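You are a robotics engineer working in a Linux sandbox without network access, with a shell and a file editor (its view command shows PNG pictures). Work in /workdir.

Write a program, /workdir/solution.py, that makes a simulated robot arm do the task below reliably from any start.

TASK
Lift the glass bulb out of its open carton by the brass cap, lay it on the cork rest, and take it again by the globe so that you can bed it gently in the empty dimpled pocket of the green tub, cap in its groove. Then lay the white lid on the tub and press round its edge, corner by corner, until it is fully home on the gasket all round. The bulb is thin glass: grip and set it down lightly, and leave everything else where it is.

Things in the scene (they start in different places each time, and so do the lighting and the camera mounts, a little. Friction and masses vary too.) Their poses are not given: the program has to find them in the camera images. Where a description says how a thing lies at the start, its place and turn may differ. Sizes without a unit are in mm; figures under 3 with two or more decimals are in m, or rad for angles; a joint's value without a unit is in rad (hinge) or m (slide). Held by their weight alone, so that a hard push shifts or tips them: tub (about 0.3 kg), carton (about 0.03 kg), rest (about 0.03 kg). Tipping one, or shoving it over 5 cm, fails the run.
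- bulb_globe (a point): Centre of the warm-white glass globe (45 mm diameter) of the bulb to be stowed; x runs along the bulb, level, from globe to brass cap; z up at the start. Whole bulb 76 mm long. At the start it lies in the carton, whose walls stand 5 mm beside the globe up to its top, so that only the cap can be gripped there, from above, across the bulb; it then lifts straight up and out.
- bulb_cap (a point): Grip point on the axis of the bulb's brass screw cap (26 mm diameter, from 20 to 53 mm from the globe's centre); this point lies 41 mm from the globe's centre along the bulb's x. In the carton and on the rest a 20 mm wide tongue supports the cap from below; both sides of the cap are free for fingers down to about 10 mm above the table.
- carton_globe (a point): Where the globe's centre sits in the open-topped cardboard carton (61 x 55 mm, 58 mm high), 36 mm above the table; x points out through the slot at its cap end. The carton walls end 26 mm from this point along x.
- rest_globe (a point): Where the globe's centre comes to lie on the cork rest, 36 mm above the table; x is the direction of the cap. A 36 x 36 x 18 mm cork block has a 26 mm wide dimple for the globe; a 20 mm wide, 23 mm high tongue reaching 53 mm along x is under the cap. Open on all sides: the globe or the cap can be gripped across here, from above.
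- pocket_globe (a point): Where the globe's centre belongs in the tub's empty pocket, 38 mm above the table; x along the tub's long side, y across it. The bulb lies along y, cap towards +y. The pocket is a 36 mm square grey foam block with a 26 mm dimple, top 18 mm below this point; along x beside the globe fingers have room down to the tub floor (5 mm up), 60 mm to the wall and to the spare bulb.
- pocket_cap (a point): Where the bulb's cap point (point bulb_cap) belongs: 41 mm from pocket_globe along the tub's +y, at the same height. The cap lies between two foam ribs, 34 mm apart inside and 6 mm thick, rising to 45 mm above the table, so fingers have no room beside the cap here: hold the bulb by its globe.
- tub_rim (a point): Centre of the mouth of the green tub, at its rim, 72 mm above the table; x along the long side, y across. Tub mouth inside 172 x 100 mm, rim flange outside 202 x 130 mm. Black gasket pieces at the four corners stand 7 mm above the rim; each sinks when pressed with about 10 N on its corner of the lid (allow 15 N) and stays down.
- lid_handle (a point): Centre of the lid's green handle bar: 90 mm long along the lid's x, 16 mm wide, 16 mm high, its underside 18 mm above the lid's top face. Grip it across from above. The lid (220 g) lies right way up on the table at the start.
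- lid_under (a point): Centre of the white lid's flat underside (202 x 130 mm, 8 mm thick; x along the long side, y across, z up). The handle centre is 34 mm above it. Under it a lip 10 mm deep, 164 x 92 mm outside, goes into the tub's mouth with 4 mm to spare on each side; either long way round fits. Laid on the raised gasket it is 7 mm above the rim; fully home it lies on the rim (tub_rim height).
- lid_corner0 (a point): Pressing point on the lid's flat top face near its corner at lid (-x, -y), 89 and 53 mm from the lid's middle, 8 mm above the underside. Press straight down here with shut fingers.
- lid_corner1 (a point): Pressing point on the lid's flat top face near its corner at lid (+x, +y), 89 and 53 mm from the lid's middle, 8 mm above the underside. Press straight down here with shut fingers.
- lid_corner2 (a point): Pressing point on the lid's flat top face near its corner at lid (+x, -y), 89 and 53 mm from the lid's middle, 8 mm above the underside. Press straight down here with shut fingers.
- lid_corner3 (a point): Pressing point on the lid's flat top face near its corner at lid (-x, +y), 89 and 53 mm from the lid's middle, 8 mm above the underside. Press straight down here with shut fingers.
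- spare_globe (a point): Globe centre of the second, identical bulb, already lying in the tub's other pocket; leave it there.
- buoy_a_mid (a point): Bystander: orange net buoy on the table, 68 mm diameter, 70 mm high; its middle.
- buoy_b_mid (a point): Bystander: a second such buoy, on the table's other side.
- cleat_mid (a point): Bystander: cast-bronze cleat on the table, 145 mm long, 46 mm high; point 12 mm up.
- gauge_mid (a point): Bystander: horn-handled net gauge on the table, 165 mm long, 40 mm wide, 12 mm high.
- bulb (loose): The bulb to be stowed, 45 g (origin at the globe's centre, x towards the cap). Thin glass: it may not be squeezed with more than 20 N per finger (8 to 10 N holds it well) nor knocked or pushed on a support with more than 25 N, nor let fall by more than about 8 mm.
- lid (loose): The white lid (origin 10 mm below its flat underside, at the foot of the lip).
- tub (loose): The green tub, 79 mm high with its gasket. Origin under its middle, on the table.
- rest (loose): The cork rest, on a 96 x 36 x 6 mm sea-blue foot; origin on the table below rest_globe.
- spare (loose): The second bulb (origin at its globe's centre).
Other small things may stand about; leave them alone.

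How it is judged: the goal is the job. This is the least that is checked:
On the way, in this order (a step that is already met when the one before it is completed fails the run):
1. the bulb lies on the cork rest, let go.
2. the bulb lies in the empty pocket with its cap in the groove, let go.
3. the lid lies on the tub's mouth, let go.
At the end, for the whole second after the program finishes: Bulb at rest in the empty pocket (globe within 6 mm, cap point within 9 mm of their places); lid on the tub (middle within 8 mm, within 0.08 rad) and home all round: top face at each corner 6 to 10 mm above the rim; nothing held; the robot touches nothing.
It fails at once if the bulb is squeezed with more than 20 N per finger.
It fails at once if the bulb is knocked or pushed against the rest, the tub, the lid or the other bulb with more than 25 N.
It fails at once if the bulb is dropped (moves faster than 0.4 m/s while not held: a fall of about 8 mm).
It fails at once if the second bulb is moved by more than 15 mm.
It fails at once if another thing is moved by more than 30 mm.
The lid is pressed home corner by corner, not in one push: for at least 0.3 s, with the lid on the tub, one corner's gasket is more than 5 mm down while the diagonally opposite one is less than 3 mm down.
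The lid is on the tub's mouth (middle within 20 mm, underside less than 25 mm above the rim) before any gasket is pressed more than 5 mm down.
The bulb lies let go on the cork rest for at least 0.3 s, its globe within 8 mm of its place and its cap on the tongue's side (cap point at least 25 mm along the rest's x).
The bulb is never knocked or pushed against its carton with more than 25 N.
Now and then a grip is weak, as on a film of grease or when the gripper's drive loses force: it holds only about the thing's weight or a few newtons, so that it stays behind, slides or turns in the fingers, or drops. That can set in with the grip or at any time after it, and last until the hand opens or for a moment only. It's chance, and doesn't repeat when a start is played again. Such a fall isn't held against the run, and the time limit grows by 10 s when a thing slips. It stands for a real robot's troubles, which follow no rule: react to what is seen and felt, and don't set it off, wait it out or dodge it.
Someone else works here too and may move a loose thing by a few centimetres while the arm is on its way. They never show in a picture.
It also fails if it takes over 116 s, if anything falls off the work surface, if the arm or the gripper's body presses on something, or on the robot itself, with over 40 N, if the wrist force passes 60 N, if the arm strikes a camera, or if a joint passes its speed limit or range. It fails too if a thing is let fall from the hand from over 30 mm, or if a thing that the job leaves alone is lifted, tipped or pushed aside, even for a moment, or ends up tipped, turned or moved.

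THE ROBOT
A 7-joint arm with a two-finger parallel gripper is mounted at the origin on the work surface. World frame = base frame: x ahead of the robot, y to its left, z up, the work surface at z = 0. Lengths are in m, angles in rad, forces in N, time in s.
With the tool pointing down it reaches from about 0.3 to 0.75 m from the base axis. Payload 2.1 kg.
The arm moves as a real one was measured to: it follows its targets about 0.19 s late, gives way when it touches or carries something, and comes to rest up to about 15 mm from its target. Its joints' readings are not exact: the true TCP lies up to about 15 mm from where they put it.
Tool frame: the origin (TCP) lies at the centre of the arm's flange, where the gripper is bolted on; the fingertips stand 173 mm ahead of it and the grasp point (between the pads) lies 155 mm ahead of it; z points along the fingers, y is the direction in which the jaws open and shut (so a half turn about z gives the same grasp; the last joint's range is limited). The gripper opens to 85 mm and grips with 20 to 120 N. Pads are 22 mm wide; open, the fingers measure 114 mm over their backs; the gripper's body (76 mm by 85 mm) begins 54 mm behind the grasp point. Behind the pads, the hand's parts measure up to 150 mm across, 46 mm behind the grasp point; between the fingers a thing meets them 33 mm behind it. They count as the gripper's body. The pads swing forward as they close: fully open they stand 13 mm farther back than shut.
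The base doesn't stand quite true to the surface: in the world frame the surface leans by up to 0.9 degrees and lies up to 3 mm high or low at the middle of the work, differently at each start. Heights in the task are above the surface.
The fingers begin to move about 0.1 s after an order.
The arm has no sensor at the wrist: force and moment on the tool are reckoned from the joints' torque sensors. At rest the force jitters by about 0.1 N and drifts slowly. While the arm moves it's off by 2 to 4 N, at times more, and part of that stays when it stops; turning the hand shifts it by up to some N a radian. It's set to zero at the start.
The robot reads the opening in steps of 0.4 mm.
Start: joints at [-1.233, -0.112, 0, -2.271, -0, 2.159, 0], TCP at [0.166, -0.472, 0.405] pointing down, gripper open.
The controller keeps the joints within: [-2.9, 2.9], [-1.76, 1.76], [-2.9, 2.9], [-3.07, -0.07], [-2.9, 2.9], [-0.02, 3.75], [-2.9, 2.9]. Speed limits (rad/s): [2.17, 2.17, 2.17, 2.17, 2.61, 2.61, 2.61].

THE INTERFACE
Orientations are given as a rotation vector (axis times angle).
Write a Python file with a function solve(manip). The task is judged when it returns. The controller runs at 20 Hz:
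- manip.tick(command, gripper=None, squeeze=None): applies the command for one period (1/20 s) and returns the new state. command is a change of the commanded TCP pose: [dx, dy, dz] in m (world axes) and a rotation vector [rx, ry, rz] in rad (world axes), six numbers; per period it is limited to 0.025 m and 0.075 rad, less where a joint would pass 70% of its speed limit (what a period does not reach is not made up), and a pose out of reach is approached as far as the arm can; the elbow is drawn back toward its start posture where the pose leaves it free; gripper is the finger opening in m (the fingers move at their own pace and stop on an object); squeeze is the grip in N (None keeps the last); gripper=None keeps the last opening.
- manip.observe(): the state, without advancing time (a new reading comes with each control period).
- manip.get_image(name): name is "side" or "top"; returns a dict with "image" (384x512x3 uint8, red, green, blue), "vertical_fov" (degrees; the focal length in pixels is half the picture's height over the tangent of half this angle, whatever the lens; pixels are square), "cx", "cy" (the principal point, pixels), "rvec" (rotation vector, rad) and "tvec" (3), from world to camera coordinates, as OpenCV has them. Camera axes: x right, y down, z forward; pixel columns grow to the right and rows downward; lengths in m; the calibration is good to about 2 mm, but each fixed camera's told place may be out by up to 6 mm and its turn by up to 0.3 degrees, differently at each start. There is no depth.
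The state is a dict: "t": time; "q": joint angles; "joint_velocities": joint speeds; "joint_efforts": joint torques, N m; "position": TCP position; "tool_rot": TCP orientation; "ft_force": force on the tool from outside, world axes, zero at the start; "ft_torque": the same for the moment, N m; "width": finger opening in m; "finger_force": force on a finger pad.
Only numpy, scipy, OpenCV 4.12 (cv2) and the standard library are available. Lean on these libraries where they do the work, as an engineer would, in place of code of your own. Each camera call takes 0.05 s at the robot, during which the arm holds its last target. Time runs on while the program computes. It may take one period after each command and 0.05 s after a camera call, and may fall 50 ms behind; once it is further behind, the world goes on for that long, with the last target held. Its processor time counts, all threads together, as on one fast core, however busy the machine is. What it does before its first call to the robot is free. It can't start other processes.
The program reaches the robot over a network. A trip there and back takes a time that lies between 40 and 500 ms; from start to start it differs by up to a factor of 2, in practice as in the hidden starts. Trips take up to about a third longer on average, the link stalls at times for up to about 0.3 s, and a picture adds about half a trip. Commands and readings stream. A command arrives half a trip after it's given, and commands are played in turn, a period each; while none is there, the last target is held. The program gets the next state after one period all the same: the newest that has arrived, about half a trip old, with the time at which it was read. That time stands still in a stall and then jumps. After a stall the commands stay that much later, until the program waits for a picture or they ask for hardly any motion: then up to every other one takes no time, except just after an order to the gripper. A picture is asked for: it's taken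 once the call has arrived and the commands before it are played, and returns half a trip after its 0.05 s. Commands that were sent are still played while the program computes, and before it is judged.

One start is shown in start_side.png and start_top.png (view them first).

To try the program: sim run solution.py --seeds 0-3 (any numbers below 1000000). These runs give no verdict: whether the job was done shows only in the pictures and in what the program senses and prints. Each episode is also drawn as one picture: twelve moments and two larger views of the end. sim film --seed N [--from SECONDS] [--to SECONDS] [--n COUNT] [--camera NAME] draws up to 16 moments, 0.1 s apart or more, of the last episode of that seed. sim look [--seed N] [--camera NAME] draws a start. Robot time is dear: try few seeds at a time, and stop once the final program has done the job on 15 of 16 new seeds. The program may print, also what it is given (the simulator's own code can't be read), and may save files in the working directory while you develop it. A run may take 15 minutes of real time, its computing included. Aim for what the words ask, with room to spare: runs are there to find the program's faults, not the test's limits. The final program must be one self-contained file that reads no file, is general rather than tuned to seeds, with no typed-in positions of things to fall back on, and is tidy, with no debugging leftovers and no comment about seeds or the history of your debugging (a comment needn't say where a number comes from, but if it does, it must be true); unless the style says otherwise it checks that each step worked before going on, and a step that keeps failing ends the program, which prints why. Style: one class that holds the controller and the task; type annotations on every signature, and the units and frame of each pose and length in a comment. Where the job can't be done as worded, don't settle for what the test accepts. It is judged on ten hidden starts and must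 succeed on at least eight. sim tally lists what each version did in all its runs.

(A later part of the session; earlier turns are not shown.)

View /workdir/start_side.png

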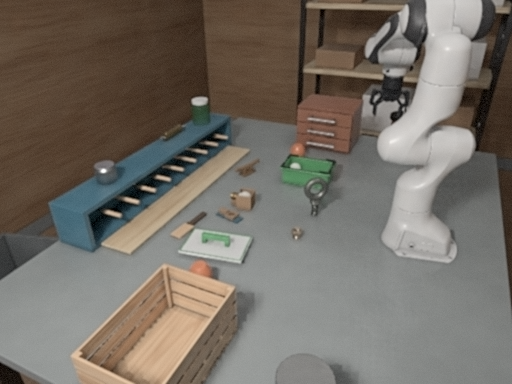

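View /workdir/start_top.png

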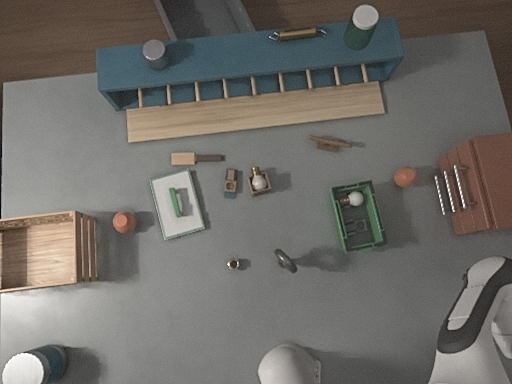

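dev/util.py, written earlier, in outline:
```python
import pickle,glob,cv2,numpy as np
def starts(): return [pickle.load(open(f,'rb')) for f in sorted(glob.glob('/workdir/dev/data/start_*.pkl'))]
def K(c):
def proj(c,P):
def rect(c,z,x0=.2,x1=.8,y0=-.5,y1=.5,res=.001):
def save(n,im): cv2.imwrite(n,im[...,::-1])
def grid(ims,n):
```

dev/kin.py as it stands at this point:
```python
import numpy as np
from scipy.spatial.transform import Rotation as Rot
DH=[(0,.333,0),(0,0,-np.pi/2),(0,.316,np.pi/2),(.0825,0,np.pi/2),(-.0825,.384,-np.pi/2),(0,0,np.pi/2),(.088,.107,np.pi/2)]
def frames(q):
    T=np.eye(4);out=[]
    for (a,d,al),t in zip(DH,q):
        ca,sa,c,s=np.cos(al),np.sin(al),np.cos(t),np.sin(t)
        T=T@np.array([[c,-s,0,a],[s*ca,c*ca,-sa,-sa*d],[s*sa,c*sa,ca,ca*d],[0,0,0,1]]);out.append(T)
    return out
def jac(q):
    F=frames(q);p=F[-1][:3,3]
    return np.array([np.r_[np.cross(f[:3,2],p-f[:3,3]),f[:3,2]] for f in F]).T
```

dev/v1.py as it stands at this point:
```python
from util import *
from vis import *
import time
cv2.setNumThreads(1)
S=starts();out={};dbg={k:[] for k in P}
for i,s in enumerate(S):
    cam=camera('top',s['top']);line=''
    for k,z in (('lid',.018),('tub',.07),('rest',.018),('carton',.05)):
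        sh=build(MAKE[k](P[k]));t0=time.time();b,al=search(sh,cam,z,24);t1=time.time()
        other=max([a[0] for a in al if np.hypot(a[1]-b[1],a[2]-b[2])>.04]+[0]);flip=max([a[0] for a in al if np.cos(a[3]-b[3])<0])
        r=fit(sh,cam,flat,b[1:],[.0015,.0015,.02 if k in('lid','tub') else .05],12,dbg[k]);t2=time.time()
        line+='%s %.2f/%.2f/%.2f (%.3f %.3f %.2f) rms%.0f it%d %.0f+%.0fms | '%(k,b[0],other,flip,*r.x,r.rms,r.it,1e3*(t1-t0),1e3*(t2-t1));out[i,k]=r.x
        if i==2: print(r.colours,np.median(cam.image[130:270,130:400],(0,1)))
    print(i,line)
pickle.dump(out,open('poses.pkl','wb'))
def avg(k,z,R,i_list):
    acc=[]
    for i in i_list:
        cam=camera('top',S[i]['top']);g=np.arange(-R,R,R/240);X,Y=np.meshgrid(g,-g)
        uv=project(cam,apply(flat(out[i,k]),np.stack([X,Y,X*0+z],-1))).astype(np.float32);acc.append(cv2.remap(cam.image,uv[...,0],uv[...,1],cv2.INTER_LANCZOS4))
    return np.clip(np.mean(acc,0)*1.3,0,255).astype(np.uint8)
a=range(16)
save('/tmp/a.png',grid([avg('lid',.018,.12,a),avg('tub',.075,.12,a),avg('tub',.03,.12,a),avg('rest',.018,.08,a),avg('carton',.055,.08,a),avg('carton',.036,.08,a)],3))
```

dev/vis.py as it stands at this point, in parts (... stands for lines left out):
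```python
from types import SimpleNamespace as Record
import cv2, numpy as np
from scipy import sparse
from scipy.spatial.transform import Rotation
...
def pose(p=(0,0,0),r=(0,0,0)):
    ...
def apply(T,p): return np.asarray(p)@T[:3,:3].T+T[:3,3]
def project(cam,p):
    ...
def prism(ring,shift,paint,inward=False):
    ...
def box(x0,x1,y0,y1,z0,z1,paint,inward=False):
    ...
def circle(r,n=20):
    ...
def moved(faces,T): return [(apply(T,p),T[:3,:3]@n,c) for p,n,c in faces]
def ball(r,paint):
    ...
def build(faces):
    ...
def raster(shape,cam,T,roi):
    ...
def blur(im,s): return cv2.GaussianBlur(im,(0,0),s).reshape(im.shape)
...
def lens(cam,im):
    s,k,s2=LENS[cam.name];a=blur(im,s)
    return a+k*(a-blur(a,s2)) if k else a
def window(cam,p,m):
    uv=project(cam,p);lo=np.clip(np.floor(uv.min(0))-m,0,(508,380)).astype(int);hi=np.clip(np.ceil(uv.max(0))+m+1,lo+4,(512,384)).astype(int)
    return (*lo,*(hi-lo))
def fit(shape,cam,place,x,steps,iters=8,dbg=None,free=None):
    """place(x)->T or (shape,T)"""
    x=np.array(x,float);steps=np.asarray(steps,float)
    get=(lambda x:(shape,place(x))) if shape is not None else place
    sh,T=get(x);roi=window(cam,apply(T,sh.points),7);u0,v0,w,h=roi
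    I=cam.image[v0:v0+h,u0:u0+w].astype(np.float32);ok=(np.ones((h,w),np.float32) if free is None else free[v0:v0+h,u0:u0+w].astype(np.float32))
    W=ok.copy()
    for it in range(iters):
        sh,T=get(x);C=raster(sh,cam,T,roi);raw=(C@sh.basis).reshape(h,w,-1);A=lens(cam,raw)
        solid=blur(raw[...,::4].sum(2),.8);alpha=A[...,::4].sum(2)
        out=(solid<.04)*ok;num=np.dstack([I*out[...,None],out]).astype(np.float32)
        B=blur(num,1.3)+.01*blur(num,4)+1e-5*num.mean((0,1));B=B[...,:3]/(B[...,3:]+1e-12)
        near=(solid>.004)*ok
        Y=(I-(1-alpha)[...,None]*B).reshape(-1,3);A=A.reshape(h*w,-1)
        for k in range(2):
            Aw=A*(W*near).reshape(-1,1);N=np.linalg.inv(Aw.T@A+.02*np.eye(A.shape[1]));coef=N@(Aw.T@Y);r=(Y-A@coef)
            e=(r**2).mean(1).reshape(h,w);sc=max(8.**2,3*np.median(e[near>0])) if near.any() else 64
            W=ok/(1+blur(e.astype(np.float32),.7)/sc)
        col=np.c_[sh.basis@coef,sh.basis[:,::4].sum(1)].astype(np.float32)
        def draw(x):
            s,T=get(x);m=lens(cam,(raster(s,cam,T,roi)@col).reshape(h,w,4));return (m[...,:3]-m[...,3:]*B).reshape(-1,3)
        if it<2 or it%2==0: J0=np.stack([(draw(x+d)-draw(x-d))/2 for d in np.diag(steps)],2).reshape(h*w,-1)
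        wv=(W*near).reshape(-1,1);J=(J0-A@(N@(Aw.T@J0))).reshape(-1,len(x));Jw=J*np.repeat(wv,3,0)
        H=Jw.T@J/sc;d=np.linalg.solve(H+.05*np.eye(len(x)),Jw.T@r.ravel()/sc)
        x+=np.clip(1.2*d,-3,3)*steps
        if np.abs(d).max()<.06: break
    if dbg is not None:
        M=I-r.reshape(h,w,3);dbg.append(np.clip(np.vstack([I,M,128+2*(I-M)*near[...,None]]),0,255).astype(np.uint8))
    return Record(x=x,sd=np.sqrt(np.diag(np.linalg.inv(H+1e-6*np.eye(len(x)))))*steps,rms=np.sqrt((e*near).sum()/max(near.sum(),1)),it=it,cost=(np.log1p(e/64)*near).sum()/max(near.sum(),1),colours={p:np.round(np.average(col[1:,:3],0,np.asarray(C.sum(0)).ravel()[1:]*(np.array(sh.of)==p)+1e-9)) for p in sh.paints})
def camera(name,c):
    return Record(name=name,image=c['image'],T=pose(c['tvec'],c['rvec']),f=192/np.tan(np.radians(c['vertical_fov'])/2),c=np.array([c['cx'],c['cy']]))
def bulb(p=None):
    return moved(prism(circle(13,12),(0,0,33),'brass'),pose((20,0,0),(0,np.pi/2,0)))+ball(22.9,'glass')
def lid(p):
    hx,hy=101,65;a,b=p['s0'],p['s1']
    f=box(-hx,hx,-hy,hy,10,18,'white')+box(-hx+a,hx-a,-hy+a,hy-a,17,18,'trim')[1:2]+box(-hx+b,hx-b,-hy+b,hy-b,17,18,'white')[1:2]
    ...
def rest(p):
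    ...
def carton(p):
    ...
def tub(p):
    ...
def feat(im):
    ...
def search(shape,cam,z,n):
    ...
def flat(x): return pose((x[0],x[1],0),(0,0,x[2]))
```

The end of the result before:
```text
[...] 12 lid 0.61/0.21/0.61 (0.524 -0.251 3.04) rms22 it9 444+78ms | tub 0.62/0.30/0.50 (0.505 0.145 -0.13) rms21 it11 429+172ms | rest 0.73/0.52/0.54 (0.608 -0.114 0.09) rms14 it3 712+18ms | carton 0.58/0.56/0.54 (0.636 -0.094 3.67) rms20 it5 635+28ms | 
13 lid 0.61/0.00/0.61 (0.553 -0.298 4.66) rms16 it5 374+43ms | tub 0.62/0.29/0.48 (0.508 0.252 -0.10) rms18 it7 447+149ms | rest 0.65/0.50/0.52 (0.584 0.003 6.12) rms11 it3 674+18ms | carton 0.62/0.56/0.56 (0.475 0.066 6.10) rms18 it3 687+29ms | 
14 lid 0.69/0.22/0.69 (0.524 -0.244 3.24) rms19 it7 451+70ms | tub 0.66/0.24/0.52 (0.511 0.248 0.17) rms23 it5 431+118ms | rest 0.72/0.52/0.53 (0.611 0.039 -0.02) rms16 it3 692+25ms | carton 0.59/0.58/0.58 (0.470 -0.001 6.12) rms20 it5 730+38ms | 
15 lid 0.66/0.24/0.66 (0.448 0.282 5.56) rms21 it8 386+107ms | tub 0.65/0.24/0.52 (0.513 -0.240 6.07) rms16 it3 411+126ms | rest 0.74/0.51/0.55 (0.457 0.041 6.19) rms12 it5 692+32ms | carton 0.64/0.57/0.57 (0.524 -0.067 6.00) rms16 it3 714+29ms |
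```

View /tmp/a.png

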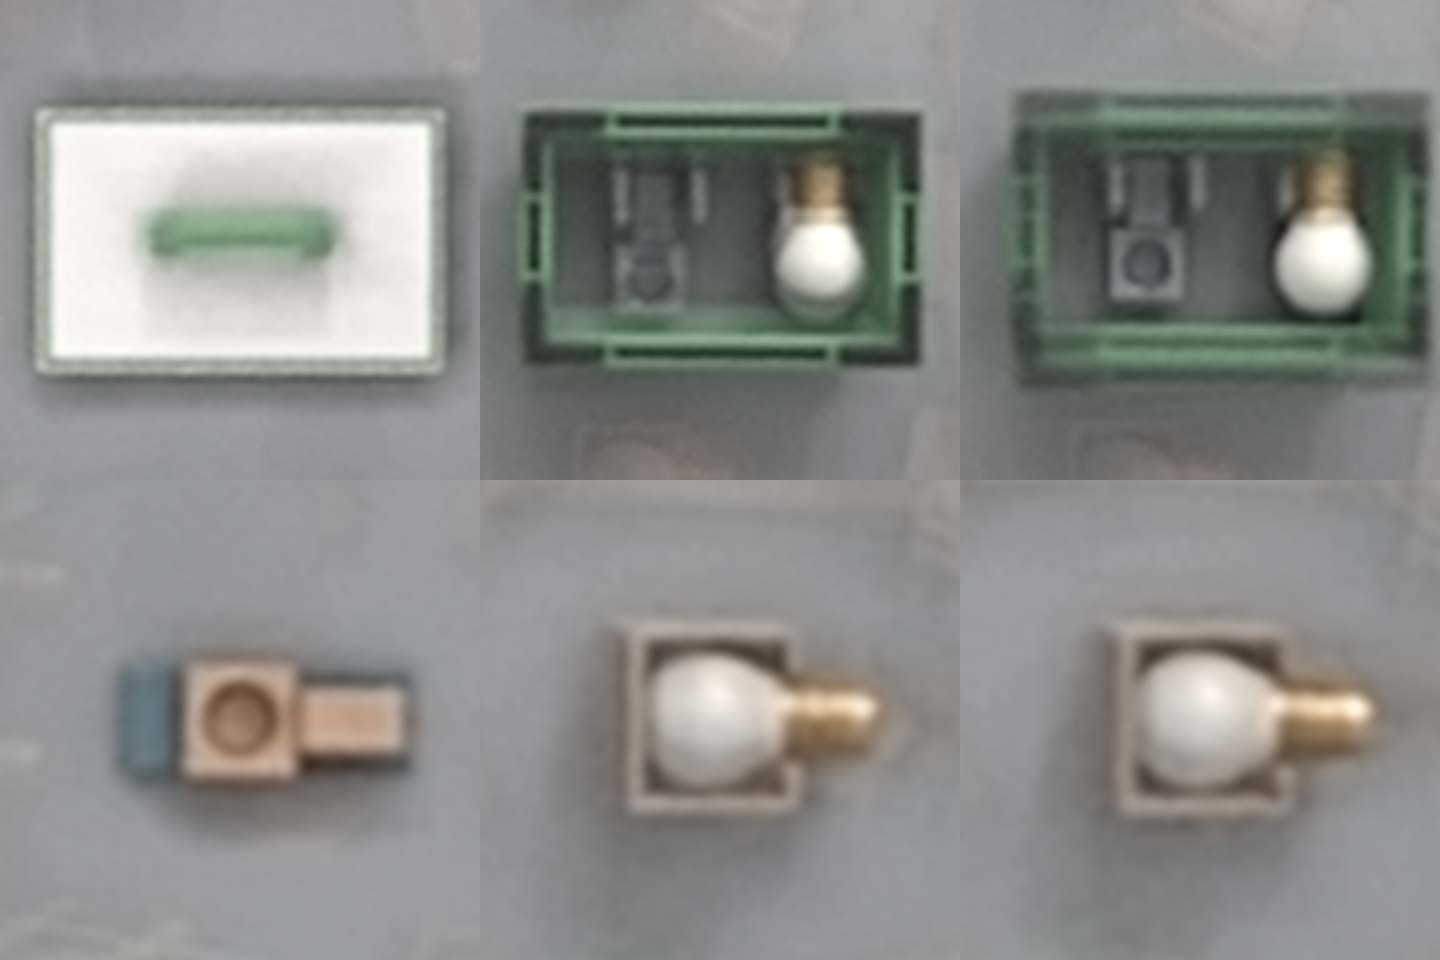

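```bash
cd /workdir/dev; python3 - <<'E'
s=open('vis.py').read()
a=s.index('def bulb(');
s=s[:a]+'''
def lathe(profile,paint,n=14):
    rings=[circle(r,n)+(0,0,z) for z,r in profile];out=[]
    for a,b in zip(rings,rings[1:]):
        for i in range(n):
            p=np.array([a[i-1],a[i],b[i],b[i-1]]);m=np.cross(p[2]-p[0],p[3]-p[1]);out.append((p,m/np.linalg.norm(m),paint))
    return out
def plate(x0,x1,y0,y1,z,paint): return box(x0,x1,y0,y1,z-1,z,paint)[1:2]
def bulb(p=dict(n=26,cr=13)):
    glass=[(-22.7*np.cos(a),22.7*np.sin(a)+.01) for a in np.linspace(0,2.0,6)]+[(p['n'],p['cr'])]
    return moved(lathe([(p['n'],p['cr']),(47,p['cr']),(53,6),(53.1,.01)],'brass')+lathe(glass,'glass'),pose(r=(0,np.pi/2,0)))
def lid(p):
    hx,hy=101,65;a,b=p['s0'],p['s1']
    f=box(-82,82,-46,46,0,10,'white')[2:]+box(-hx,hx,-hy,hy,10,18,'white')+plate(-hx+a,hx-a,-hy+a,hy-a,18,'trim')+plate(-hx+b,hx-b,-hy+b,hy-b,18,'face')
    for s in(-1,1): f+=box(s*p['p0'],s*p['p1'],-p['pw'],p['pw'],18,36,'handle')
    return f+box(-45,45,-8,8,36,52,'handle')
def rest(p):
    b=p['b']
    return box(p['f0'],p['f0']+96,-18,18,0,6,'blue')+box(p['t0'],p['t1'],-10,10,6,23,'cork')+box(-b,b,-b,b,6,18,'cork')+prism(circle(p['r'],12)+(0,0,17),(0,0,1),'dimple')[1:2]+box(p['t0'],p['t1'],-10,10,18,23,'cork')
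def carton(p):
    x0,x1,y,t,s=p['x0'],p['x1'],p['y'],p['t'],p['s']
    f=box(x0+t,x1-t,-y+t,y-t,3,58,'shade',True)+box(x1,p['tx'],-10,10,0,23,'card')+moved(bulb(p),pose((0,0,36)))
    f+=[q for q in box(x0,x1,-y,y,0,58,'card')[2:] if q[1][0]<.5]
    for b in((x0,x0+t,-y,y),(x0,x1,-y,-y+t),(x0,x1,y-t,y),(x1-t,x1,s,y),(x1-t,x1,-y,-s)): f+=plate(*b,58,'card')
    return f
def tub(p):
    t=p['t'];f=box(-86,86,-50,50,5,72,'inside',True);f[0]=(*f[0][:2],'floor')
    for x in(p['px'],p['sx']):
        y=p['py'];f+=box(x-10,x+10,y+20,y+p['r1'],5,25,'foam')+box(x-18,x+18,y-18,y+18,5,20,'foam')+prism(circle(13,12)+(x,y,19),(0,0,1),'floor')[1:2]
        for s in(-1,1): f+=box(x+17*s,x+23*s,y+p['r0'],y+p['r1'],5,45,'foam')
    f+=moved(bulb(),pose((p['sx'],p['py'],38),(0,0,np.pi/2)))
    f+=box(-86-t,86+t,-50-t,50+t,0,72-p['ft'],'wall')[2:]+box(-101,101,-65,65,72-p['ft'],72,'green')[2:]
    for b in((-101,-86,-65,65),(86,101,-65,65),(-101,101,-65,-50),(-101,101,50,65)): f+=plate(*b,72,'green')
    for a in(-1,1):
        f+=plate(-p['gx']+p['gg'],p['gx']-p['gg'],a*(50+p['c0']),a*(50+p['c1']),72,'groove')+plate(a*(86+p['c0']),a*(86+p['c1']),-p['gy']+p['gg'],p['gy']-p['gg'],72,'groove')
    for a in(-1,1):
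        for b in(-1,1):
            f+=box(a*p['gx'],a*(86+p['g1']),b*(50+p['g0']),b*(50+p['g1']),72,79,'black')+box(a*(86+p['g0']),a*(86+p['g1']),b*p['gy'],b*(50+p['g1']),72,79,'black')
    return f
P=dict(lid=dict(s0=3,s1=7,p0=33,p1=45,pw=8),rest=dict(f0=-39,t0=20,t1=53,r=12,b=18),carton=dict(x0=-30.5,x1=26,y=30.5,t=3,s=16,tx=53,n=26,cr=13),tub=dict(t=4,px=-25,sx=58,py=-12,r0=24,r1=53,ft=6,gx=58,gy=22,g0=4,g1=14,c0=4,c1=11,gg=3))
MAKE=dict(lid=lid,rest=rest,carton=carton,tub=tub)
COL=dict(white=(1.5,1.5,1.45),face=(1.55,1.55,1.5),trim=(.65,1,.65),handle=(.65,1.1,.65),green=(.65,1.05,.65),groove=(.25,.35,.25),wall=(.5,.9,.5),inside=(.45,.7,.45),floor=(.5,.52,.5),foam=(.6,.6,.6),dimple=(.9,.68,.52),shade=(.6,.46,.36),black=(.33,.38,.33),blue=(.6,.78,.9),cork=(1.35,1.05,.85),card=(1.25,1,.8),glass=(1.5,1.48,1.42),brass=(1.25,.95,.6))
def feat(im):
    l=np.log(im+.08);return np.clip(np.dstack([2.5*l.mean(2),4*(l[...,0]-l[...,2]),5*(l[...,1]-(l[...,0]+l[...,2])/2)]),(-.7,-1,-.3),1).astype(np.float32)
RES=.004;GRID=(144,288)
def spec(a):
    b=np.zeros(GRID,np.float32);b[:a.shape[0],:a.shape[1]]=a;return cv2.dft(b)
def templates(shape,n):
    r=int(np.linalg.norm(shape.points[:,:2],axis=1).max()/RES)+4
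    above=Record(T=np.array([[0,1,0,0],[1,0,0,0],[0,0,-1,100.],[0,0,0,1]]),f=100/RES,c=np.array([r,r]))
    col=np.array([(1,1,1,0)]+[(*COL[p],1) for p in shape.of],np.float32);out=[]
    for yaw in np.arange(n)*2*np.pi/n:
        m=blur((raster(shape,above,pose(r=(0,0,yaw)),(0,0,2*r+1,2*r+1))@col).reshape(2*r+1,-1,4),.7)
        t=feat(m[...,:3]);w=np.clip(3*blur(m[...,3].copy(),1.2),0,1);k=np.dstack([2*t*w[...,None],-w])/((t**2).sum(2)*w).sum()
        out.append((yaw,[spec(k[...,c]) for c in range(4)]))
    return r,out
def search(tp,cam,z):
    xs=.22+RES*np.arange(GRID[0]);ys=RES*(np.arange(GRID[1])-GRID[1]/2)
    G=np.stack([*np.meshgrid(xs,ys,indexing='ij'),np.full(GRID,z)],-1);uv=project(cam,G).astype(np.float32)
    im=cv2.remap(cam.image,uv[...,0],uv[...,1],cv2.INTER_LINEAR).astype(np.float32);F=feat(im/np.median(im[::3,::3],(0,1)))
    S=[spec(F[...,c]) for c in range(3)]+[spec((F**2).sum(2))];r,ts=tp;best=[]
    for yaw,K in ts:
        m=cv2.idft(sum(cv2.mulSpectrums(a,b,0,conjB=True) for a,b in zip(S,K)),flags=cv2.DFT_SCALE|cv2.DFT_REAL_OUTPUT)
        _,s,_,(j,i)=cv2.minMaxLoc(m[:-2*r,:-2*r]);best.append((s,xs[i+r],ys[j+r],yaw))
    return max(best),best
def flat(x): return pose((x[0],x[1],0),(0,0,x[2]))
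'''
open('vis.py','w').write(s)
s=open('v1.py').read()
s=s.replace("t0=time.time();b,al=search(sh,cam,z,24)","tp=TP.setdefault(k,None) or templates(sh,36);TP[k]=tp;t0=time.time();b,al=search(tp,cam,z)").replace("S=starts();","S=starts();TP={};").replace("if i==2:","if 0:")
s=s[:s.index('def avg')]+'''
def tile(d,f): return np.hstack([cv2.resize(cv2.copyMakeBorder(x,0,max(y.shape[0] for y in d)-x.shape[0],0,0,0),None,fx=f,fy=f,interpolation=0) for x in d])
rows=[tile(dbg['lid'][:3]+dbg['tub'][:4],3),tile(dbg['rest'][:6]+dbg['carton'][:6],4)]
W=max(r.shape[1] for r in rows);save('/tmp/a.png',np.vstack([cv2.copyMakeBorder(r,0,0,0,W-r.shape[1],0) for r in rows]))
'''
open('v1.py','w').write(s)
E
OMP_NUM_THREADS=1 python3 v1.py
```

View /tmp/a.png

```text
0 lid 0.74/0.59/0.74 (0.525 -0.328 4.04) rms21 it4 105+166ms | tub 0.69/0.22/0.36 (0.528 0.295 0.20) rms21 it7 37+196ms | rest 0.48/0.14/0.28 (0.414 -0.075 0.15) rms15 it3 41+27ms | carton 0.53/0.00/0.47 (0.596 -0.064 5.59) rms22 it7 59+68ms | 
1 lid 0.83/0.64/0.83 (0.441 0.284 4.58) rms16 it3 84+170ms | tub 0.73/0.35/0.35 (0.560 -0.296 6.07) rms12 it9 33+727ms | rest 0.50/0.15/0.21 (0.606 0.081 6.02) rms13 it7 36+38ms | carton 0.52/0.26/0.42 (0.514 -0.000 0.25) rms17 it5 32+65ms | 
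2 lid 0.77/0.71/0.77 (0.513 0.284 6.16) rms26 it5 44+72ms | tub 0.75/0.40/0.40 (0.433 -0.206 6.10) rms13 it5 29+154ms | rest 0.51/0.16/0.19 (0.497 -0.003 6.20) rms13 it5 37+32ms | carton 0.53/0.00/0.45 (0.638 0.056 0.32) rms18 it3 33+32ms | 
3 lid 0.72/0.66/0.72 (0.415 -0.328 5.06) rms18 it1 34+40ms | tub 0.63/0.27/0.27 (0.547 0.248 0.03) rms21 it5 33+100ms | rest 0.35/0.15/0.15 (0.539 0.094 6.00) rms14 it3 37+25ms | carton 0.55/0.00/0.43 (0.414 0.101 6.17) rms19 it5 42+85ms | 
4 lid 0.76/0.62/0.76 (0.510 0.238 6.14) rms27 it3 45+68ms | tub 0.72/0.36/0.36 (0.523 -0.241 6.10) rms13 it7 31+761ms | rest 0.53/0.14/0.21 (0.467 0.036 0.14) rms14 it3 36+22ms | carton 0.49/0.26/0.39 (0.615 -0.023 0.31) rms22 it3 45+39ms | 
5 lid 0.74/0.71/0.74 (0.531 -0.233 5.82) rms25 it5 56+109ms | tub 0.64/0.32/0.30 (0.499 0.170 6.18) rms22 it5 37+309ms | rest 0.23/0.06/0.04 (0.660 0.085 0.04) rms15 it3 33+25ms | carton 0.56/0.00/0.44 (0.582 -0.001 0.23) rms18 it4 34+46ms | 
6 lid 0.75/0.61/0.75 (0.529 0.248 3.07) rms23 it5 37+74ms | tub 0.66/0.29/0.29 (0.510 -0.251 -0.05) rms13 it7 36+247ms | rest 0.55/0.16/0.27 (0.475 0.023 0.10) rms12 it3 36+25ms | carton 0.56/0.00/0.56 (0.601 0.024 6.01) rms18 it3 38+38ms | 
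7 lid 0.78/0.62/0.78 (0.477 0.307 3.76) rms29 it3 37+84ms | tub 0.59/0.28/0.28 (0.454 -0.217 0.13) rms16 it3 42+136ms | rest 0.47/0.16/0.16 (0.617 0.117 0.26) rms14 it3 50+32ms | carton 0.63/0.00/0.56 (0.464 -0.085 5.93) rms16 it3 43+41ms | 
8 lid 0.71/0.67/0.71 (0.555 -0.206 5.99) rms21 it3 44+84ms | tub 0.68/0.36/0.32 (0.421 0.207 6.16) rms18 it11 104+417ms | rest 0.54/0.17/0.20 (0.632 0.021 6.13) rms14 it3 53+46ms | carton 0.51/0.00/0.42 (0.438 0.012 0.27) rms28 it5 42+48ms | 
9 lid 0.69/0.67/0.69 (0.529 -0.249 3.33) rms19 it3 43+62ms | tub 0.64/0.31/0.31 (0.519 0.260 0.12) rms23 it7 34+661ms | rest 0.46/0.13/0.16 (0.475 0.037 6.16) rms13 it3 41+37ms | carton 0.56/0.00/0.51 (0.617 -0.010 6.18) rms21 it3 41+47ms | 
10 lid 0.80/0.65/0.80 (0.487 0.309 5.57) rms25 it2 44+82ms | tub 0.71/0.39/0.39 (0.508 -0.299 6.11) rms20 it3 43+116ms | rest 0.46/0.15/0.18 (0.470 0.037 6.14) rms13 it4 31+29ms | carton 0.61/0.00/0.56 (0.600 0.032 -0.05) rms13 it5 32+36ms | 
11 lid 0.80/0.70/0.80 (0.483 0.262 6.12) rms26 it3 52+54ms | tub 0.70/0.35/0.35 (0.483 -0.241 6.08) rms14 it5 34+126ms | rest 0.50/0.10/0.21 (0.448 -0.023 0.29) rms14 it6 41+31ms | carton 0.46/0.00/0.41 (0.600 0.023 0.07) rms23 it3 34+27ms | 
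12 lid 0.70/0.69/0.70 (0.656 0.433 3.84) rms7 it3 32+66ms | tub 0.74/0.35/0.36 (0.503 0.143 6.14) rms21 it3 32+90ms | rest 0.45/0.00/0.21 (0.608 -0.114 0.09) rms14 it3 39+26ms | carton 0.49/0.00/0.38 (0.449 0.029 6.15) rms16 it3 32+29ms | 
13 lid 0.71/0.68/0.71 (0.553 -0.298 4.66) rms16 it3 35+50ms | tub 0.72/0.37/0.36 (0.508 0.253 6.17) rms16 it9 32+291ms | rest 0.55/0.15/0.18 (0.584 0.003 6.11) rms11 it1 48+12ms | carton 0.60/0.00/0.46 (0.475 0.066 6.10) rms18 it5 35+40ms | 
14 lid 0.70/0.68/0.70 (0.624 0.419 5.60) rms13 it5 34+88ms | tub 0.68/0.27/0.29 (0.509 0.245 0.17) rms24 it3 34+95ms | rest 0.43/0.15/0.16 (0.611 0.039 6.26) rms16 it5 36+37ms | carton 0.60/0.36/0.48 (0.469 -0.001 6.13) rms19 it3 31+29ms | 
15 lid 0.82/0.68/0.82 (0.448 0.282 5.56) rms21 it3 29+70ms | tub 0.73/0.38/0.38 (0.514 -0.239 6.08) rms13 it7 32+168ms | rest 0.56/0.12/0.22 (0.456 0.041 6.19) rms12 it3 38+22ms | carton 0.60/0.00/0.50 (0.524 -0.067 6.00) rms15 it3 33+28ms |
```

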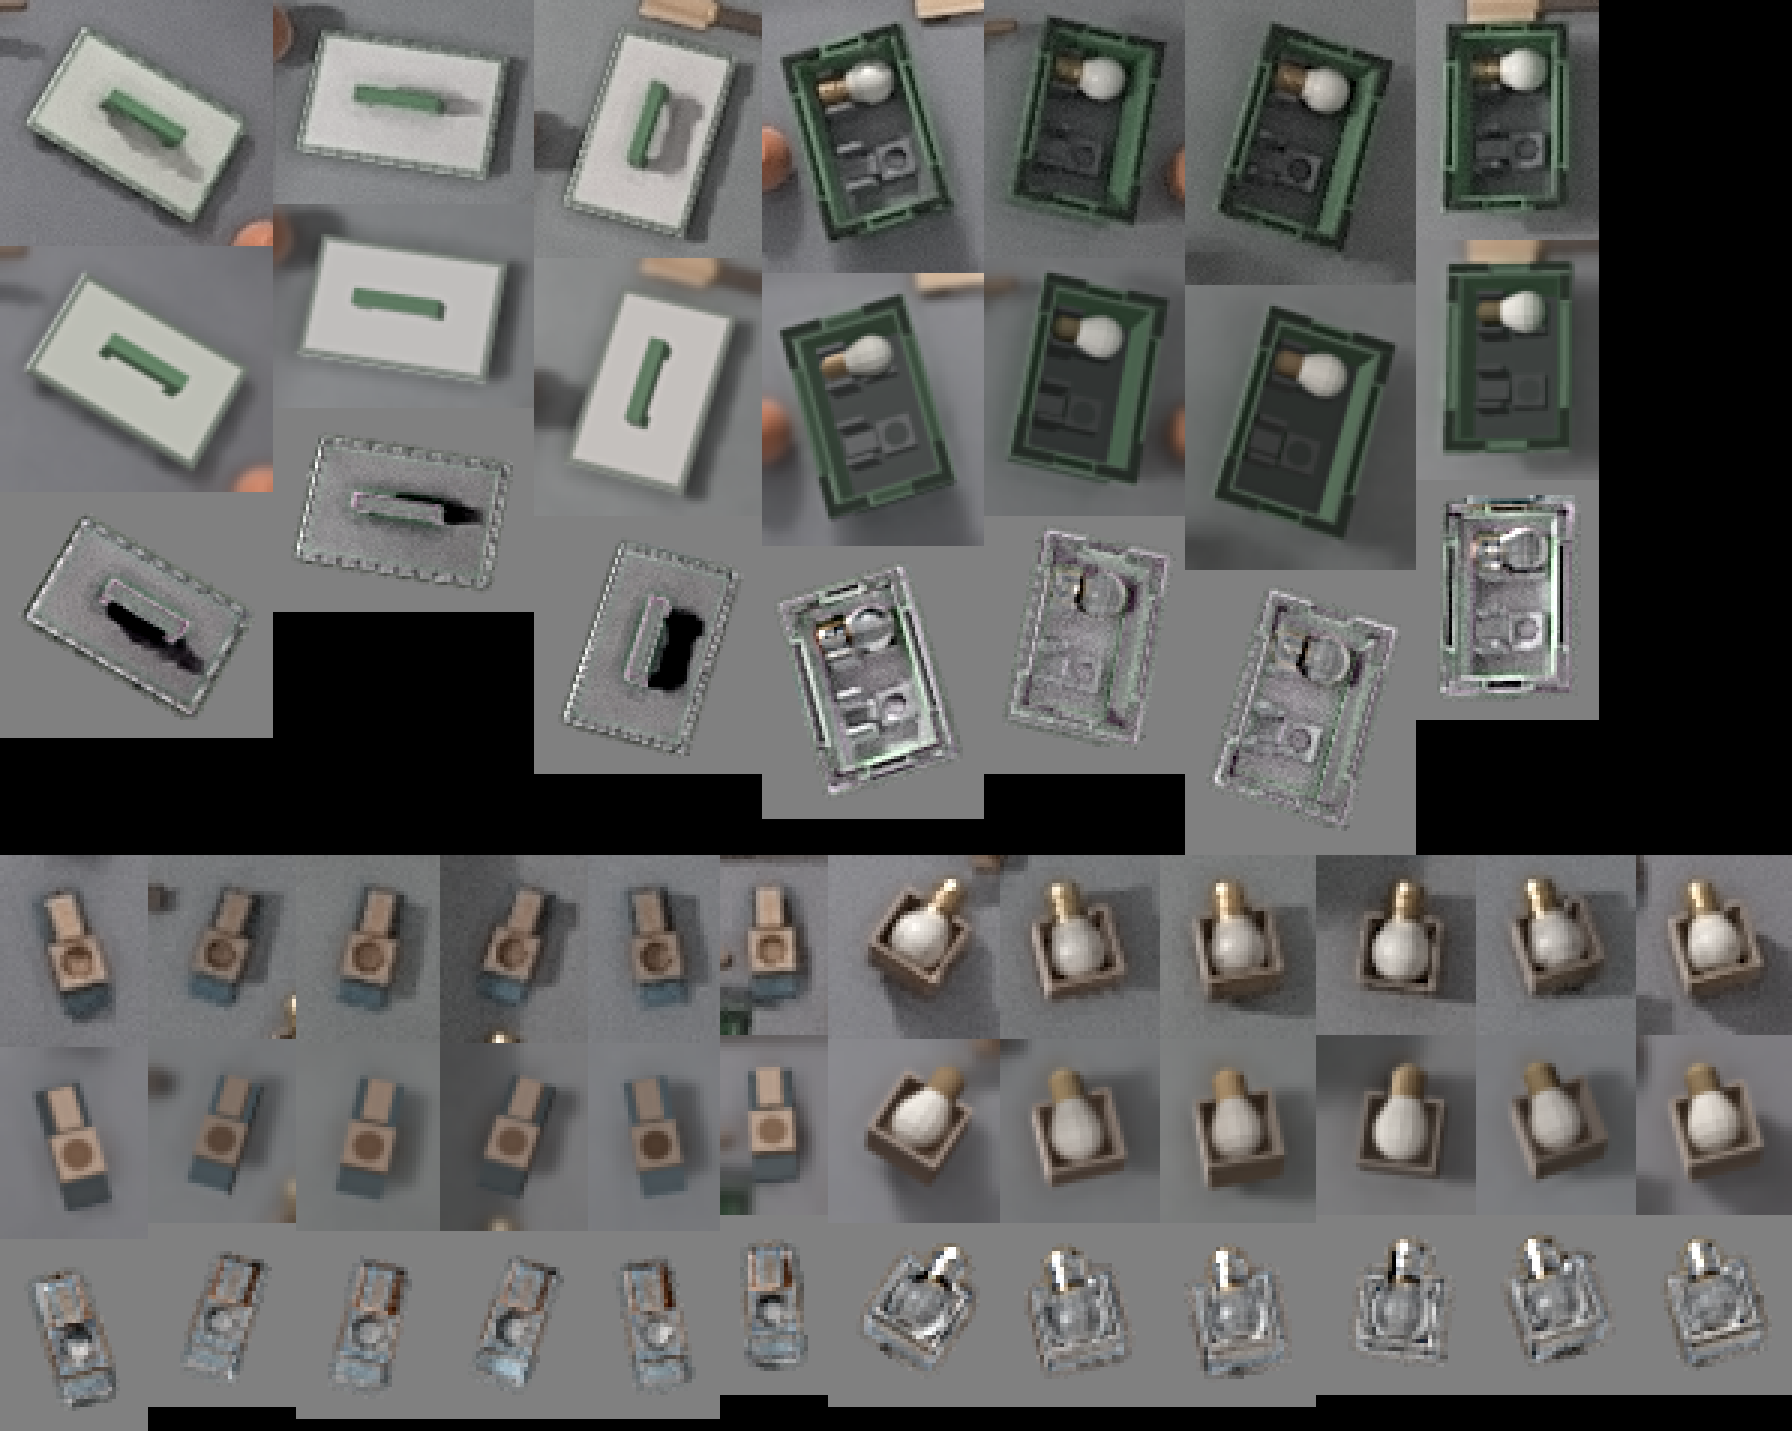

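```bash
cd /workdir/dev; python3 - <<'E'
s=open('vis.py').read()
a=s.index("LENS=");b=s.index('def window')
s=s[:a]+'''LENS={'top':[.55,.7,1.2,1.1],'side':[.8,0.,1.5,1.2]}
def lens(cam,im,chroma):
    s,k,s2,c=LENS[cam.name]
    if chroma: return blur(im,c)
    a=blur(im,s)
    return a+k*(a-blur(a,s2)) if k else a
'''+s[b:]
a=s.index("def fit");b=s.index('def camera')
s=s[:a]+'''def fit(shape,cam,place,x,steps,iters=8,dbg=None,free=None):
    x=np.array(x,float);steps=np.asarray(steps,float)
    get=(lambda x:(shape,place(x))) if shape is not None else place
    sh,T=get(x);roi=window(cam,apply(T,sh.points),7);u0,v0,w,h=roi
    I=cv2.cvtColor(cam.image[v0:v0+h,u0:u0+w].astype(np.float32),cv2.COLOR_RGB2YCrCb)*np.float32([1,2,2]);ok=(np.ones((h,w),np.float32) if free is None else free[v0:v0+h,u0:u0+w].astype(np.float32))
    W=ok.copy();G=(slice(0,1),slice(1,3))
    for it in range(iters):
        sh,T=get(x);C=raster(sh,cam,T,roi);raw=(C@sh.basis).reshape(h,w,-1)
        solid=blur(raw[...,::4].sum(2),.8)
        out=(solid<.04)*ok;num=np.dstack([I*out[...,None],out]).astype(np.float32)
        B=blur(num,1.3)+.01*blur(num,4)+1e-5*num.mean((0,1));B=B[...,:3]/(B[...,3:]+1e-12)
        sel=np.flatnonzero((solid>.004)*ok);Bs=B.reshape(-1,3)[sel]
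        As=[lens(cam,raw,c).reshape(h*w,-1)[sel] for c in(0,1)]
        Ys=[I.reshape(-1,3)[sel,g]-(1-A[:,::4].sum(1,keepdims=True))*Bs[:,g] for A,g in zip(As,G)]
        for k in range(1+(it==0)):
            wv=W.reshape(-1,1)[sel];Ps=[np.linalg.inv((A*wv).T@A+.02*np.eye(A.shape[1],dtype=np.float32))@(A*wv).T for A in As]
            cs=[P@Y for P,Y in zip(Ps,Ys)];r=np.hstack([Y-A@c for Y,A,c in zip(Ys,As,cs)])
            e=np.zeros(h*w,np.float32);e[sel]=(r**2).sum(1);sc=max(8.**2,3*np.median(e[sel]))
            W=ok/(1+blur(e.reshape(h,w),.7)/sc)
        col=np.c_[sh.basis[:,::4].sum(1),sh.basis@np.hstack(cs)].astype(np.float32)
        def draw(x):
            s,T=get(x);return (raster(s,cam,T,roi)@col).reshape(h,w,4)
        if it%2==0:
            m=[(draw(x+d)-draw(x-d))/2 for d in np.diag(steps)]
            m=np.concatenate([(a[...,1:]-a[...,:1]*B)[...,None] for a in m],3)
            J0=[lens(cam,np.ascontiguousarray(m[:,:,g]).reshape(h,w,-1),c).reshape(h*w,-1) for c,g in enumerate(G)]
        J=np.hstack([j[sel]-A@(P@j[sel]) for j,A,P in zip(J0,As,Ps)]).reshape(-1,len(x));Jw=J*np.repeat(W.ravel()[sel],3)[:,None]
        H=Jw.T@J/sc;g=Jw.T@r.ravel()/sc;d=np.linalg.solve(H+.05*np.eye(len(x)),g)
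        x+=np.clip(1.3*d,-3,3)*steps
        if np.abs(d).max()<.06: break
    if dbg is not None:
        R=np.zeros((h*w,3),np.float32);R[sel]=r;R=R.reshape(h,w,3);cv=lambda a:cv2.cvtColor((a/[1,2,2]).astype(np.float32),cv2.COLOR_YCrCb2RGB)
        dbg.append(np.clip(np.vstack([cv(I),cv(I-R),128+2*(cv(I)-cv(I-R))]),0,255).astype(np.uint8))
    tot=np.mean([(Y**2).sum(1) for Y in [I.reshape(-1,3)[sel]-Bs]])
    return Record(x=x,H=H,g=g,sd=np.sqrt(np.diag(np.linalg.inv(H+1e-6*np.eye(len(x)))))*steps,rms=np.sqrt(e[sel].mean()),it=it,cost=np.log1p(e[sel]/64).mean(),ev=1-e[sel].mean()/tot)
'''+s[b:]
s=s.replace("F=feat(im/np.median(im[::3,::3],(0,1)))","F=feat(im/table_tone(im))")
s+='''
def table_tone(im):
    s=im[2::4,2::4].reshape(-1,3);u,v=np.meshgrid(*[np.linspace(-1,1,n) for n in GRID],indexing='ij')
    A=np.dstack([u**i*v**j for i in range(3) for j in range(4-i)]).astype(np.float32);a=A[2::4,2::4].reshape(len(s),-1)
    pred=np.median(s,0)
    for _ in range(4):
        l=np.log((s+5)/(pred+5));w=1/(1+(l.mean(1)/.12)**2+l.var(1)/.03**2)**2;aw=a*w[:,None];c=np.linalg.solve(aw.T@a,aw.T@s);pred=np.maximum(a@c,10)
    return np.maximum(A@c,10)
def bar(a,b,t,hx,paint,ext=0):
    a=np.array(a,float);b=np.array(b,float);d=(b-a)/np.linalg.norm(b-a);n=np.array([-d[1],d[0]])*t/2;a=a-d*ext;b=b+d*ext
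    return prism([(-hx,*q) for q in(a+n,b+n,b-n,a-n)],(2*hx,0,0),paint)
def hand(p,width):
    y=width*500-5.7;z=np.sqrt(57.5**2-y**2);j=np.array([13.2+y,71.7+z]);ang=np.arctan2(37,44)-np.arctan2(y,z)
    k=np.array([30.6+32.1*np.cos(ang-.191),65.7+32.1*np.sin(ang-.191)]);o=j+(18,-6.5)
    f=[]
    for part in (bar((30.6,65.7),k,p['dt'],p['dx'],'link',p['de']),bar(k,o,p['ct'],p['cx'],'link',p['ce']),bar((13.2,71.7),j,p['st'],p['sx'],'link',p['se']),bar(j,o,p['ft'],p['fx'],'link',p['fe']),box(-11,11,j[0]-7.5,j[0]+p['pb'],j[1]+p['p0'],j[1]+44.5,'link')):
        f+=part+moved(part,pose(r=(0,0,np.pi)))
    f+=box(-p['bx'],p['bx'],-p['by'],p['by'],45,p['bz'],'link')
    f+=lathe([(p['z0'],p['r']),(p['z1'],p['r']),(p['z2'],p['r2'])],'drum',20)+lathe([(p['z0']-.1,.01),(p['z0'],p['r'])],'drum',20)
    return f+lathe([(-14,p['wr2']),(p['z0'],p['wr'])],'flange',20)
def disc(p):
    return moved(prism(circle(1,28)*(p['a'],p['b'],0),(0,0,.1),'disc')[:1],pose((p['x'],0,-p['h']),(0,p['t']/100,0)))
P['hand']=dict(dt=12,dx=10,de=5,ct=11,cx=10,ce=5,st=11,sx=18,se=5,ft=12,fx=13,fe=5,pb=7,p0=0,bx=18,by=38,bz=84,z0=3,z1=52,z2=62,r=37.5,r2=28,wr=33,wr2=40)
P['disc']=dict(a=38,b=38,x=0,h=187,t=0)
def shift_search(shape,cam,T,colours,n,free=None):
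    roi=window(cam,apply(T,shape.points),3);u0,v0,w,h=roi
    m=blur((raster(shape,cam,T,roi)@np.array([(0,0,0,0)]+[(*colours[p],1) for p in shape.of],np.float32)).reshape(h,w,4),.8)
    im=cv2.getRectSubPix(cam.image,(w+2*n,h+2*n),(u0+(w-1)/2,v0+(h-1)/2)).astype(np.float32)
    tone=np.median(cam.image[130:270:3,130:400:3],(0,1));t=(m[...,:3]+1-m[...,3:])
    wt=np.clip(3*blur(m[...,3].copy(),1),0,1)
    S=cv2.matchTemplate(feat(im/tone),feat(t),cv2.TM_SQDIFF,mask=np.sqrt(wt))
    v,_,(j,i),_=cv2.minMaxLoc(S);return np.array([j-n,i-n]),v/wt.sum()
COL.update(link=(.3,.3,.3),drum=(.3,.3,.3),flange=(1.4,1.4,1.4),disc=(.4,.4,.4))
def across(cam,T):
    R=cam.T[:3,:3];d=apply(cam.T,T[:3,3])[2]/cam.f
    return lambda x: pose(R[:2].T@x[:2]*d)@T@pose(r=T[:3,:3].T@R[2]*(x[2] if len(x)>2 else 0))
'''
open('vis.py','w').write(s)
E
cat > v2.py <<'E'
from util import *
from vis import *
from kin import frames
import vis,time,sys,json
cv2.setNumThreads(1)
S=starts();poses={}
TP={k:templates(build(MAKE[k](P[k])),36) for k in MAKE}
ST={k:[.0015,.0015,.02 if k in('lid','tub') else .05] for k in MAKE}
for i,s in enumerate(S):
    cam=camera('top',s['top']);sc=camera('side',s['side']);line=''
    for k,z in (('lid',.018),('tub',.07),('rest',.018),('carton',.045)):
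        sh=build(MAKE[k](P[k]));b,al=search(TP[k],cam,z)
        other=max([a[0] for a in al if np.hypot(a[1]-b[1],a[2]-b[2])>.04]+[0])
        r=fit(sh,cam,flat,b[1:],ST[k],12);poses[i,k,'top']=r.x
        d,v=shift_search(sh,sc,flat(r.x),COL,5)
        Jp=np.array([project(sc,[r.x[0]+a,r.x[1]+b_,.02])-project(sc,[*r.x[:2],.02]) for a,b_ in((.001,0),(0,.001))]).T*1e3
        r2=fit(sh,sc,flat,r.x+np.r_[np.linalg.solve(Jp,d),0],np.array(ST[k])*[1.2,2,1],12);poses[i,k,'side']=r2.x
        line+='%s %.2f/%.2f ev%.2f %.2f d(%5.1f %5.1f %4.0f) | '%(k,b[0],other,r.ev,r2.ev,*(1e3*(r2.x-r.x)))
    print(i,line)
pickle.dump(poses,open('poses.pkl','wb'))
E
OMP_NUM_THREADS=1 python3 v2.py
cat > v3.py <<'E'
from util import *
from vis import *
import vis
from scipy.optimize import minimize
cv2.setNumThreads(1)
S=starts();poses=pickle.load(open('poses.pkl','rb'));SH={k:build(MAKE[k](P[k])) for k in MAKE}
for c in('top','side'):
    def f(v):
        LENS[c]=[abs(v[0]),v[1],abs(v[2]),abs(v[3])]
        return np.mean([fit(SH[k],camera(c,S[i][c]),flat,poses[i,k,c],[.0015,.0015,.03],1).cost for i in(1,4,6,11) for k in ('lid','tub','carton')])
    x0=np.array(LENS[c])+[0,.01,0,0];print(f(x0));r=minimize(f,x0,method='Nelder-Mead',options=dict(maxfev=70,initial_simplex=[x0]+list(x0+np.diag([.15,.4,.4,.3]))));print(c,r.x,r.fun)
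E
OMP_NUM_THREADS=1 python3 v3.py
```

```text
0 lid 0.72/0.48 ev0.90 0.94 d(  0.9  -5.3   20) | tub 0.76/0.37 ev0.78 0.76 d(  3.2   0.4    9) | rest 0.40/0.19 ev0.84 0.95 d(  0.8  -4.7   18) | carton 0.50/0.00 ev0.82 0.96 d(  0.3  -2.1    4) | 
1 lid 0.77/0.45 ev0.95 0.93 d( -5.9  -0.7    2) | tub 0.74/0.37 ev0.91 0.95 d( -6.8  21.7   -8) | rest 0.44/0.17 ev0.78 0.97 d( -4.8   8.5  -31) | carton 0.51/0.37 ev0.84 0.92 d( -3.9   8.9  -24) | 
2 lid 0.62/0.39 ev0.85 0.96 d(  2.9  -4.1   -2) | tub 0.74/0.40 ev0.91 0.83 d(  1.2   7.9   -8) | rest 0.48/0.17 ev0.83 0.96 d( -0.1   4.1  -20) | carton 0.49/0.38 ev0.85 0.91 d(  0.8   0.8  -44) | 
3 lid 0.77/0.45 ev0.91 0.81 d(  2.6   3.3    3) | tub 0.72/0.38 ev0.84 0.93 d(  6.8   4.9    5) | rest 0.27/0.16 ev0.79 0.64 d(  7.1   2.6   84) | carton 0.51/0.34 ev0.87 0.90 d(  3.8   4.4   16) | 
4 lid 0.66/0.41 ev0.79 0.94 d( -0.3   0.6   15) | tub 0.72/0.40 ev0.91 0.95 d(  4.0   3.0   10) | rest 0.44/0.15 ev0.77 0.96 d(  1.1   2.7  -11) | carton 0.49/0.38 ev0.78 0.92 d( -0.1   4.5  -40) | 
5 lid 0.74/0.46 ev0.88 0.96 d(  3.0   6.5    0) | tub 0.70/0.39 ev0.78 0.89 d(  6.1   1.7   12) | rest 0.30/0.20 ev0.86 0.66 d(  9.6   4.2    2) | carton 0.57/0.00 ev0.85 0.65 d( 20.0 -24.1   29) | 
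6 lid 0.71/0.46 ev0.87 0.97 d(  6.4  -6.1    4) | tub 0.69/0.38 ev0.85 0.95 d(  2.1  -4.3    2) | rest 0.47/0.16 ev0.77 0.96 d(  3.9  -6.1  -31) | carton 0.58/0.00 ev0.66 0.85 d(  1.2  -3.0   13) | 
7 lid 0.69/0.37 ev0.88 0.98 d(  0.1  -6.9   11) | tub 0.61/0.33 ev0.84 0.81 d(  2.0 -11.7    6) | rest 0.46/0.21 ev0.82 0.95 d( -0.7  -4.0  -33) | carton 0.64/0.00 ev0.88 0.96 d(  1.3 -11.5  -32) | 
8 lid 0.72/0.46 ev0.88 0.97 d(  5.8   3.2  -11) | tub 0.76/0.42 ev0.85 0.95 d(  7.9   1.5    5) | rest 0.47/0.19 ev0.78 0.95 d(  8.2   1.7  -23) | carton 0.49/0.40 ev0.75 0.87 d(  5.6   3.6  -62) | 
9 lid 0.69/0.43 ev0.90 0.94 d(-10.8  22.5   15) | tub 0.72/0.39 ev0.81 0.89 d(-10.4  22.1   -2) | rest 0.46/0.15 ev0.88 0.94 d(-11.2  22.2   13) | carton 0.54/0.39 ev0.81 0.95 d(-14.1  24.6    8) | 
10 lid 0.70/0.42 ev0.86 0.96 d(  8.6  -0.3   10) | tub 0.68/0.31 ev0.72 0.96 d(  7.7   4.7   31) | rest 0.45/0.16 ev0.84 0.96 d(  5.5   6.5   -9) | carton 0.57/0.38 ev0.90 0.95 d(  5.9   6.3   27) | 
11 lid 0.67/0.39 ev0.85 0.96 d( 15.3   1.8    0) | tub 0.70/0.35 ev0.87 0.93 d( 20.5  -2.3   -4) | rest 0.44/0.20 ev0.77 0.97 d( 18.2   2.1   12) | carton 0.45/0.31 ev0.76 0.91 d( 17.1   1.0   54) | 
12 lid 0.68/0.41 ev0.89 0.95 d( 11.1 -14.3   -6) | tub 0.78/0.40 ev0.86 0.89 d(  8.8  -5.9   13) | rest 0.40/0.24 ev0.86 0.96 d( 12.1 -10.9   -4) | carton 0.43/0.29 ev0.91 0.05 d(-11.6 -36.9  156) | 
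13 lid 0.72/0.43 ev0.91 0.90 d(-11.4   0.3    6) | tub 0.77/0.44 ev0.88 0.92 d( -8.0  -4.5   15) | rest 0.51/0.24 ev0.84 0.78 d(-10.5  -1.1   39) | carton 0.56/0.38 ev0.83 0.91 d( -8.7  -5.0   17) | 
14 lid 0.69/0.45 ev0.92 0.96 d(  7.4  -8.4   -8) | tub 0.76/0.39 ev0.81 0.89 d(  9.2  -1.6  -16) | rest 0.42/0.18 ev0.79 0.95 d(  7.1  -5.5   35) | carton 0.58/0.38 ev0.84 0.91 d(  6.6  -3.6   19) | 
15 lid 0.76/0.46 ev0.89 0.96 d( -2.0   0.0    6) | tub 0.71/0.37 ev0.83 0.93 d( -3.5  12.2   -8) | rest 0.53/0.23 ev0.82 0.94 d( -3.4   7.7    4) | carton 0.59/0.00 ev0.87 0.95 d( -5.7   8.5   -1) | 
1.0043932
top [0.67383401 0.59580031 1.04866846 1.72041516] 0.9796376824378967
0.58724844
side [0.88784489 0.2900139  2.11586525 1.78682076] 0.5652244687080383
```

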